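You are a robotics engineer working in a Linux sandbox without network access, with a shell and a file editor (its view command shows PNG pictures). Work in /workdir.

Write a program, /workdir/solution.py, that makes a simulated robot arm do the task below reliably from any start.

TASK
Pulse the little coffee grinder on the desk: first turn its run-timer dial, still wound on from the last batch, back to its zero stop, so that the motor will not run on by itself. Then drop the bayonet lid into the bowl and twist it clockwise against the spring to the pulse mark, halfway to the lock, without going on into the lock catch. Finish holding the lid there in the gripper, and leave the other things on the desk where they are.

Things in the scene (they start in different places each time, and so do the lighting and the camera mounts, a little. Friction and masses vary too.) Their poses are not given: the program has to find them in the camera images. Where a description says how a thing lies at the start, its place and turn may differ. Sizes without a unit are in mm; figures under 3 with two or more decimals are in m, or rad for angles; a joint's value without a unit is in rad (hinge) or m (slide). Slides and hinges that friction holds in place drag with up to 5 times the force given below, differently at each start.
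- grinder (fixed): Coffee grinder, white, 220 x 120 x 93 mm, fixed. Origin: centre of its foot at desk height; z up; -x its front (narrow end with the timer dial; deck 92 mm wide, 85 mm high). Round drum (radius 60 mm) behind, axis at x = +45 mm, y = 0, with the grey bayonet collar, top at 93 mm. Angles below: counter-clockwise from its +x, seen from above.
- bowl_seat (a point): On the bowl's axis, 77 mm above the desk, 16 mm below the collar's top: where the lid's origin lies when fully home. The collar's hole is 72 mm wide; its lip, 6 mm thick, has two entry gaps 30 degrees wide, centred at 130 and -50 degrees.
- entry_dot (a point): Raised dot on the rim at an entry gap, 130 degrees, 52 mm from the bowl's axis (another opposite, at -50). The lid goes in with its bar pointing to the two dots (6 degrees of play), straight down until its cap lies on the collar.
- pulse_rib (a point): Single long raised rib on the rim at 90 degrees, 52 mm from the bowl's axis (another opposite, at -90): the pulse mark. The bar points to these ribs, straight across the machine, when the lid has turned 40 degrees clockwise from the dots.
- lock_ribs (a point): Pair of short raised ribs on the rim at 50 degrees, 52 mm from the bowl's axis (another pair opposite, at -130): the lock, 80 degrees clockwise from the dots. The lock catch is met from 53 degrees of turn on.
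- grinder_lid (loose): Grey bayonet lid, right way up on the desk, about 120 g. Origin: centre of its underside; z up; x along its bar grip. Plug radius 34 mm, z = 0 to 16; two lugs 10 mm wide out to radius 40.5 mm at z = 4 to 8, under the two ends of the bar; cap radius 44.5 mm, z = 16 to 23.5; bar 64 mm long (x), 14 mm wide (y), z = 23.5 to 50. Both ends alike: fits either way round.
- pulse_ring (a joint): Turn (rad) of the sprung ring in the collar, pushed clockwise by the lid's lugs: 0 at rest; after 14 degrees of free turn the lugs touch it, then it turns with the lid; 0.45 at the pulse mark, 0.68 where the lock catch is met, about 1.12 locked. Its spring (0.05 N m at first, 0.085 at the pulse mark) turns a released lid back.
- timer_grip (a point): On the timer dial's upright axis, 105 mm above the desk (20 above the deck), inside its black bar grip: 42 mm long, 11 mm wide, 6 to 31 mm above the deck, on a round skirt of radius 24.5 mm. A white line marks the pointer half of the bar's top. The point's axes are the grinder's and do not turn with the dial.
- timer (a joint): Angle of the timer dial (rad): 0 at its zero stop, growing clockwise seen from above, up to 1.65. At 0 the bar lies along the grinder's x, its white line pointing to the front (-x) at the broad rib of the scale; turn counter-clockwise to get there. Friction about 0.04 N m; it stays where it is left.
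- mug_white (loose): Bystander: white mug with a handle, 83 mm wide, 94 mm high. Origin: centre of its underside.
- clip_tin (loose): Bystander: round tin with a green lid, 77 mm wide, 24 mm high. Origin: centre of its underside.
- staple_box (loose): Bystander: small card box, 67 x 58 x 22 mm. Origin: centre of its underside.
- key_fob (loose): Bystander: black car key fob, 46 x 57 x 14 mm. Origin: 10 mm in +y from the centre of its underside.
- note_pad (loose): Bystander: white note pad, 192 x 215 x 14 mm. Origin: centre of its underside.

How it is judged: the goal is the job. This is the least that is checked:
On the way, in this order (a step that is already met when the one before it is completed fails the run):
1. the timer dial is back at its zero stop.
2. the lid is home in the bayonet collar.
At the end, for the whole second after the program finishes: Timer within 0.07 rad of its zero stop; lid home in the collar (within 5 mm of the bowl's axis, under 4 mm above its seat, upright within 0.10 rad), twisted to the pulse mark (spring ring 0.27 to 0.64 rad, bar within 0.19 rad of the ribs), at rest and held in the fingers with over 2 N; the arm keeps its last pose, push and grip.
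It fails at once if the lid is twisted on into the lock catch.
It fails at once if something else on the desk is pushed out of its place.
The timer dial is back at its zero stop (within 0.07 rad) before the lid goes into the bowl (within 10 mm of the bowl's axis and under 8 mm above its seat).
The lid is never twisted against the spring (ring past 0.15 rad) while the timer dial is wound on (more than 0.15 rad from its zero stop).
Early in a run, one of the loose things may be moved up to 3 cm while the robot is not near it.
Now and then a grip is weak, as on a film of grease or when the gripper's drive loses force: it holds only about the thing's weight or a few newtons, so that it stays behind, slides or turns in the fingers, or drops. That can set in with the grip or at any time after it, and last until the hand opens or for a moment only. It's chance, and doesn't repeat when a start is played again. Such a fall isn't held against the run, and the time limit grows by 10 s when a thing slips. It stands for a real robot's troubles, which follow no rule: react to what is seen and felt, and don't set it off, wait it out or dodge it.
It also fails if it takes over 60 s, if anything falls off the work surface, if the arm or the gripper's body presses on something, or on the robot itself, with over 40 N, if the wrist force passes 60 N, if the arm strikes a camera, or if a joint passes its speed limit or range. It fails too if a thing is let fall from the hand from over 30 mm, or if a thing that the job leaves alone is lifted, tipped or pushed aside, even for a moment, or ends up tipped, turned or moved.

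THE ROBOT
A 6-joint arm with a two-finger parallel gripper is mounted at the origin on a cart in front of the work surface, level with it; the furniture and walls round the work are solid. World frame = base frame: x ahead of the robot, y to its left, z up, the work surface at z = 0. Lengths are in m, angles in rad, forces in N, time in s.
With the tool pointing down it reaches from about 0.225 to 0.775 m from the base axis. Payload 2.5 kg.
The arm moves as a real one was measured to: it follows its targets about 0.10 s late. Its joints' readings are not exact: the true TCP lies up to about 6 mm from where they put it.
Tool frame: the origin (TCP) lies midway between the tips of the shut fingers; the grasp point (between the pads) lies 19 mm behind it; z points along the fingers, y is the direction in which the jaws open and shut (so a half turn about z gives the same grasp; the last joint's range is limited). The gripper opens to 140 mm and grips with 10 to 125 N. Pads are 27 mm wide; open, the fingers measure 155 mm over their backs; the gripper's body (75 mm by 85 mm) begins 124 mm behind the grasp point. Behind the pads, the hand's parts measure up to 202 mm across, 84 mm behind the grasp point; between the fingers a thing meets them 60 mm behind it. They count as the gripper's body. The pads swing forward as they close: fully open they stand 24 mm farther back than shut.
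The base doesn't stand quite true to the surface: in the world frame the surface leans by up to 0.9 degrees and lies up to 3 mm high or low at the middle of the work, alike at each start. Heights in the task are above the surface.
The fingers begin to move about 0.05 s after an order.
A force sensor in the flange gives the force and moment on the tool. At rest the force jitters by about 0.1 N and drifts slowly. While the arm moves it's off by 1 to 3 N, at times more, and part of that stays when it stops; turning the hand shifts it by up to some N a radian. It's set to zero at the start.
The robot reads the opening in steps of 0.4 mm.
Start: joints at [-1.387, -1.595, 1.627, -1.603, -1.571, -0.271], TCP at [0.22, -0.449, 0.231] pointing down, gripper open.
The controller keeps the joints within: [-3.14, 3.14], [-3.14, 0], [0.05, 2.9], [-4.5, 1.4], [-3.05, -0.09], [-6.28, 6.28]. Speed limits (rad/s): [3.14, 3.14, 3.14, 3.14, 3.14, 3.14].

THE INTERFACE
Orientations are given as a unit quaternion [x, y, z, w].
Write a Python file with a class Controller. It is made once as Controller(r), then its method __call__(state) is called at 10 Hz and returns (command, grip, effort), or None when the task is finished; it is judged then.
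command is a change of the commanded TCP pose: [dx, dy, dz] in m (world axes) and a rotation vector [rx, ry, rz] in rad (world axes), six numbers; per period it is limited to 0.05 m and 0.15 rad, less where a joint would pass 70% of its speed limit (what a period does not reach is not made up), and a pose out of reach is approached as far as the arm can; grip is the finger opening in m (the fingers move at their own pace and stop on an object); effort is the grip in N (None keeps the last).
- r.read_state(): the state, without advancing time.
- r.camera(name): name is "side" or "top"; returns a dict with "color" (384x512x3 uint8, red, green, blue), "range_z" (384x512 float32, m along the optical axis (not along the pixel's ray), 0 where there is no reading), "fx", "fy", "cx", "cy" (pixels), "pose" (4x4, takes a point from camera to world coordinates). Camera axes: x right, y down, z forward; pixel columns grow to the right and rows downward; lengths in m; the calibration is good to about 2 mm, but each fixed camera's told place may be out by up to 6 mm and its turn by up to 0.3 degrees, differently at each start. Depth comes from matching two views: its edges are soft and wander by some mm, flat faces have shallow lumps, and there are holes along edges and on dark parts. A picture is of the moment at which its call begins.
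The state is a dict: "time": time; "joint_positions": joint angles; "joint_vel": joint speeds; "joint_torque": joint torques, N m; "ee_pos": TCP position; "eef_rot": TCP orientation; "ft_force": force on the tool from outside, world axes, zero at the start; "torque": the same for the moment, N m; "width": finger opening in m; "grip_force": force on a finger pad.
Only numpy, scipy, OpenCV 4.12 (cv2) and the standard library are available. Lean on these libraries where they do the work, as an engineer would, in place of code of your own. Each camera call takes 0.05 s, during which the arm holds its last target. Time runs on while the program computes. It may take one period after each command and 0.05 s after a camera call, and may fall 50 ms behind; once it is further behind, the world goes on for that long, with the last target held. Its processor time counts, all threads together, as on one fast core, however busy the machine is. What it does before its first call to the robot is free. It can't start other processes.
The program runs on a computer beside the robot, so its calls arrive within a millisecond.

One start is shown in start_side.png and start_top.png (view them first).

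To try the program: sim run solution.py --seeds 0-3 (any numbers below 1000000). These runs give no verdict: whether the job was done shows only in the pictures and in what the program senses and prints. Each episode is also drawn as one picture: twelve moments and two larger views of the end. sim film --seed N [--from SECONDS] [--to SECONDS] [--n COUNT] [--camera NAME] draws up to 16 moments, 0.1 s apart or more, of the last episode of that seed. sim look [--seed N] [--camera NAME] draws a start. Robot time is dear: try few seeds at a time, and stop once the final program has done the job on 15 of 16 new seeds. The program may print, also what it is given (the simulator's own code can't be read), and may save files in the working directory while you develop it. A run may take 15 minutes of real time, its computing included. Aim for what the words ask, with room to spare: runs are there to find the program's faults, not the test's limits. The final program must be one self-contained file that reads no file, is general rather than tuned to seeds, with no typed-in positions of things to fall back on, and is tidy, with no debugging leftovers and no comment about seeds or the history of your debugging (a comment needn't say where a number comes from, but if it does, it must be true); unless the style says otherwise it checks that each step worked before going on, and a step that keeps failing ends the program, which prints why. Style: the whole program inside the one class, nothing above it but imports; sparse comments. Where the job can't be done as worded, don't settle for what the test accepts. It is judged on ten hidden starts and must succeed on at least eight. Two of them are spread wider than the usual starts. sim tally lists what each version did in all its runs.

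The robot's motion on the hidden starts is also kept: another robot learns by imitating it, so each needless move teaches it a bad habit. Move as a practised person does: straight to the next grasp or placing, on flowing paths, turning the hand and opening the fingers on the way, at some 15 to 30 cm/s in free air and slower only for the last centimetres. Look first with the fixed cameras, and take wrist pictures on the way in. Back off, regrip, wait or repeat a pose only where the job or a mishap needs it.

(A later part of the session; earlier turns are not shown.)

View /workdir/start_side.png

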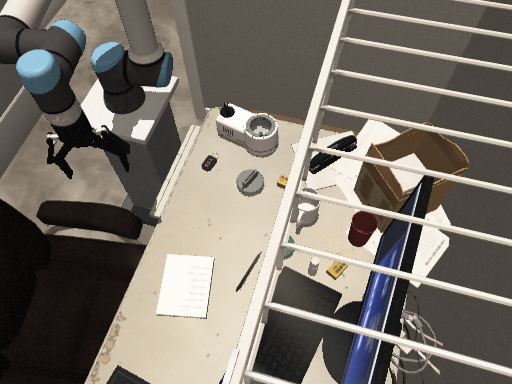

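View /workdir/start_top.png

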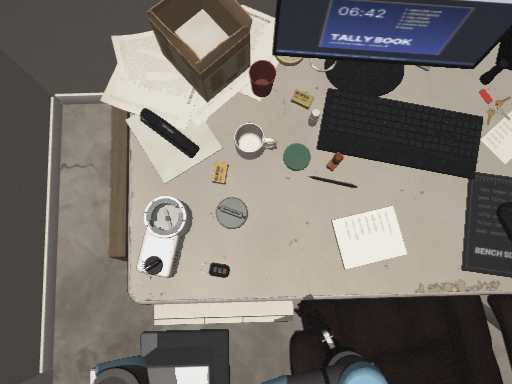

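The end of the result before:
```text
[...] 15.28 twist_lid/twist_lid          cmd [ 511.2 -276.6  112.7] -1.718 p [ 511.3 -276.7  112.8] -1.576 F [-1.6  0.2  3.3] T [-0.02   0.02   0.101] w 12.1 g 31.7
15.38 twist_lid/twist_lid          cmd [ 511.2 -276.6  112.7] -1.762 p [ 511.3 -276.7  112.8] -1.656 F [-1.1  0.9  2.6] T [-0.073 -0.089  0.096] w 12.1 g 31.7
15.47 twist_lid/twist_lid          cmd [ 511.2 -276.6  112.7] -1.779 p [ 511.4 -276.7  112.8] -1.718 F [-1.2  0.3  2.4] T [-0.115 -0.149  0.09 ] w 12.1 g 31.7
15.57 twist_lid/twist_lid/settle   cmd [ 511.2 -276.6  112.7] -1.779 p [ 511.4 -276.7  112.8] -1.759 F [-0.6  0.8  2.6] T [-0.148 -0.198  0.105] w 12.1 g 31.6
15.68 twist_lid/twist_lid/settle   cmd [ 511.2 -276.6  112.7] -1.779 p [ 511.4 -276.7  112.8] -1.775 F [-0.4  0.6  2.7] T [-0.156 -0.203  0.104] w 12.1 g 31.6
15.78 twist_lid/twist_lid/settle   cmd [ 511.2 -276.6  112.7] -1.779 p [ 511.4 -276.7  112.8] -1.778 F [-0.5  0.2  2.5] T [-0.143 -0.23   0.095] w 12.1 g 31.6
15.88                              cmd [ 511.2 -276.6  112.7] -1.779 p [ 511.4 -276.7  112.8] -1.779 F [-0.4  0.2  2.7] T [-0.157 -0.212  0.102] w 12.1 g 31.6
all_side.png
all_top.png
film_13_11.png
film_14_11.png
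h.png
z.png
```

View /workdir/pics/film_14_11.png

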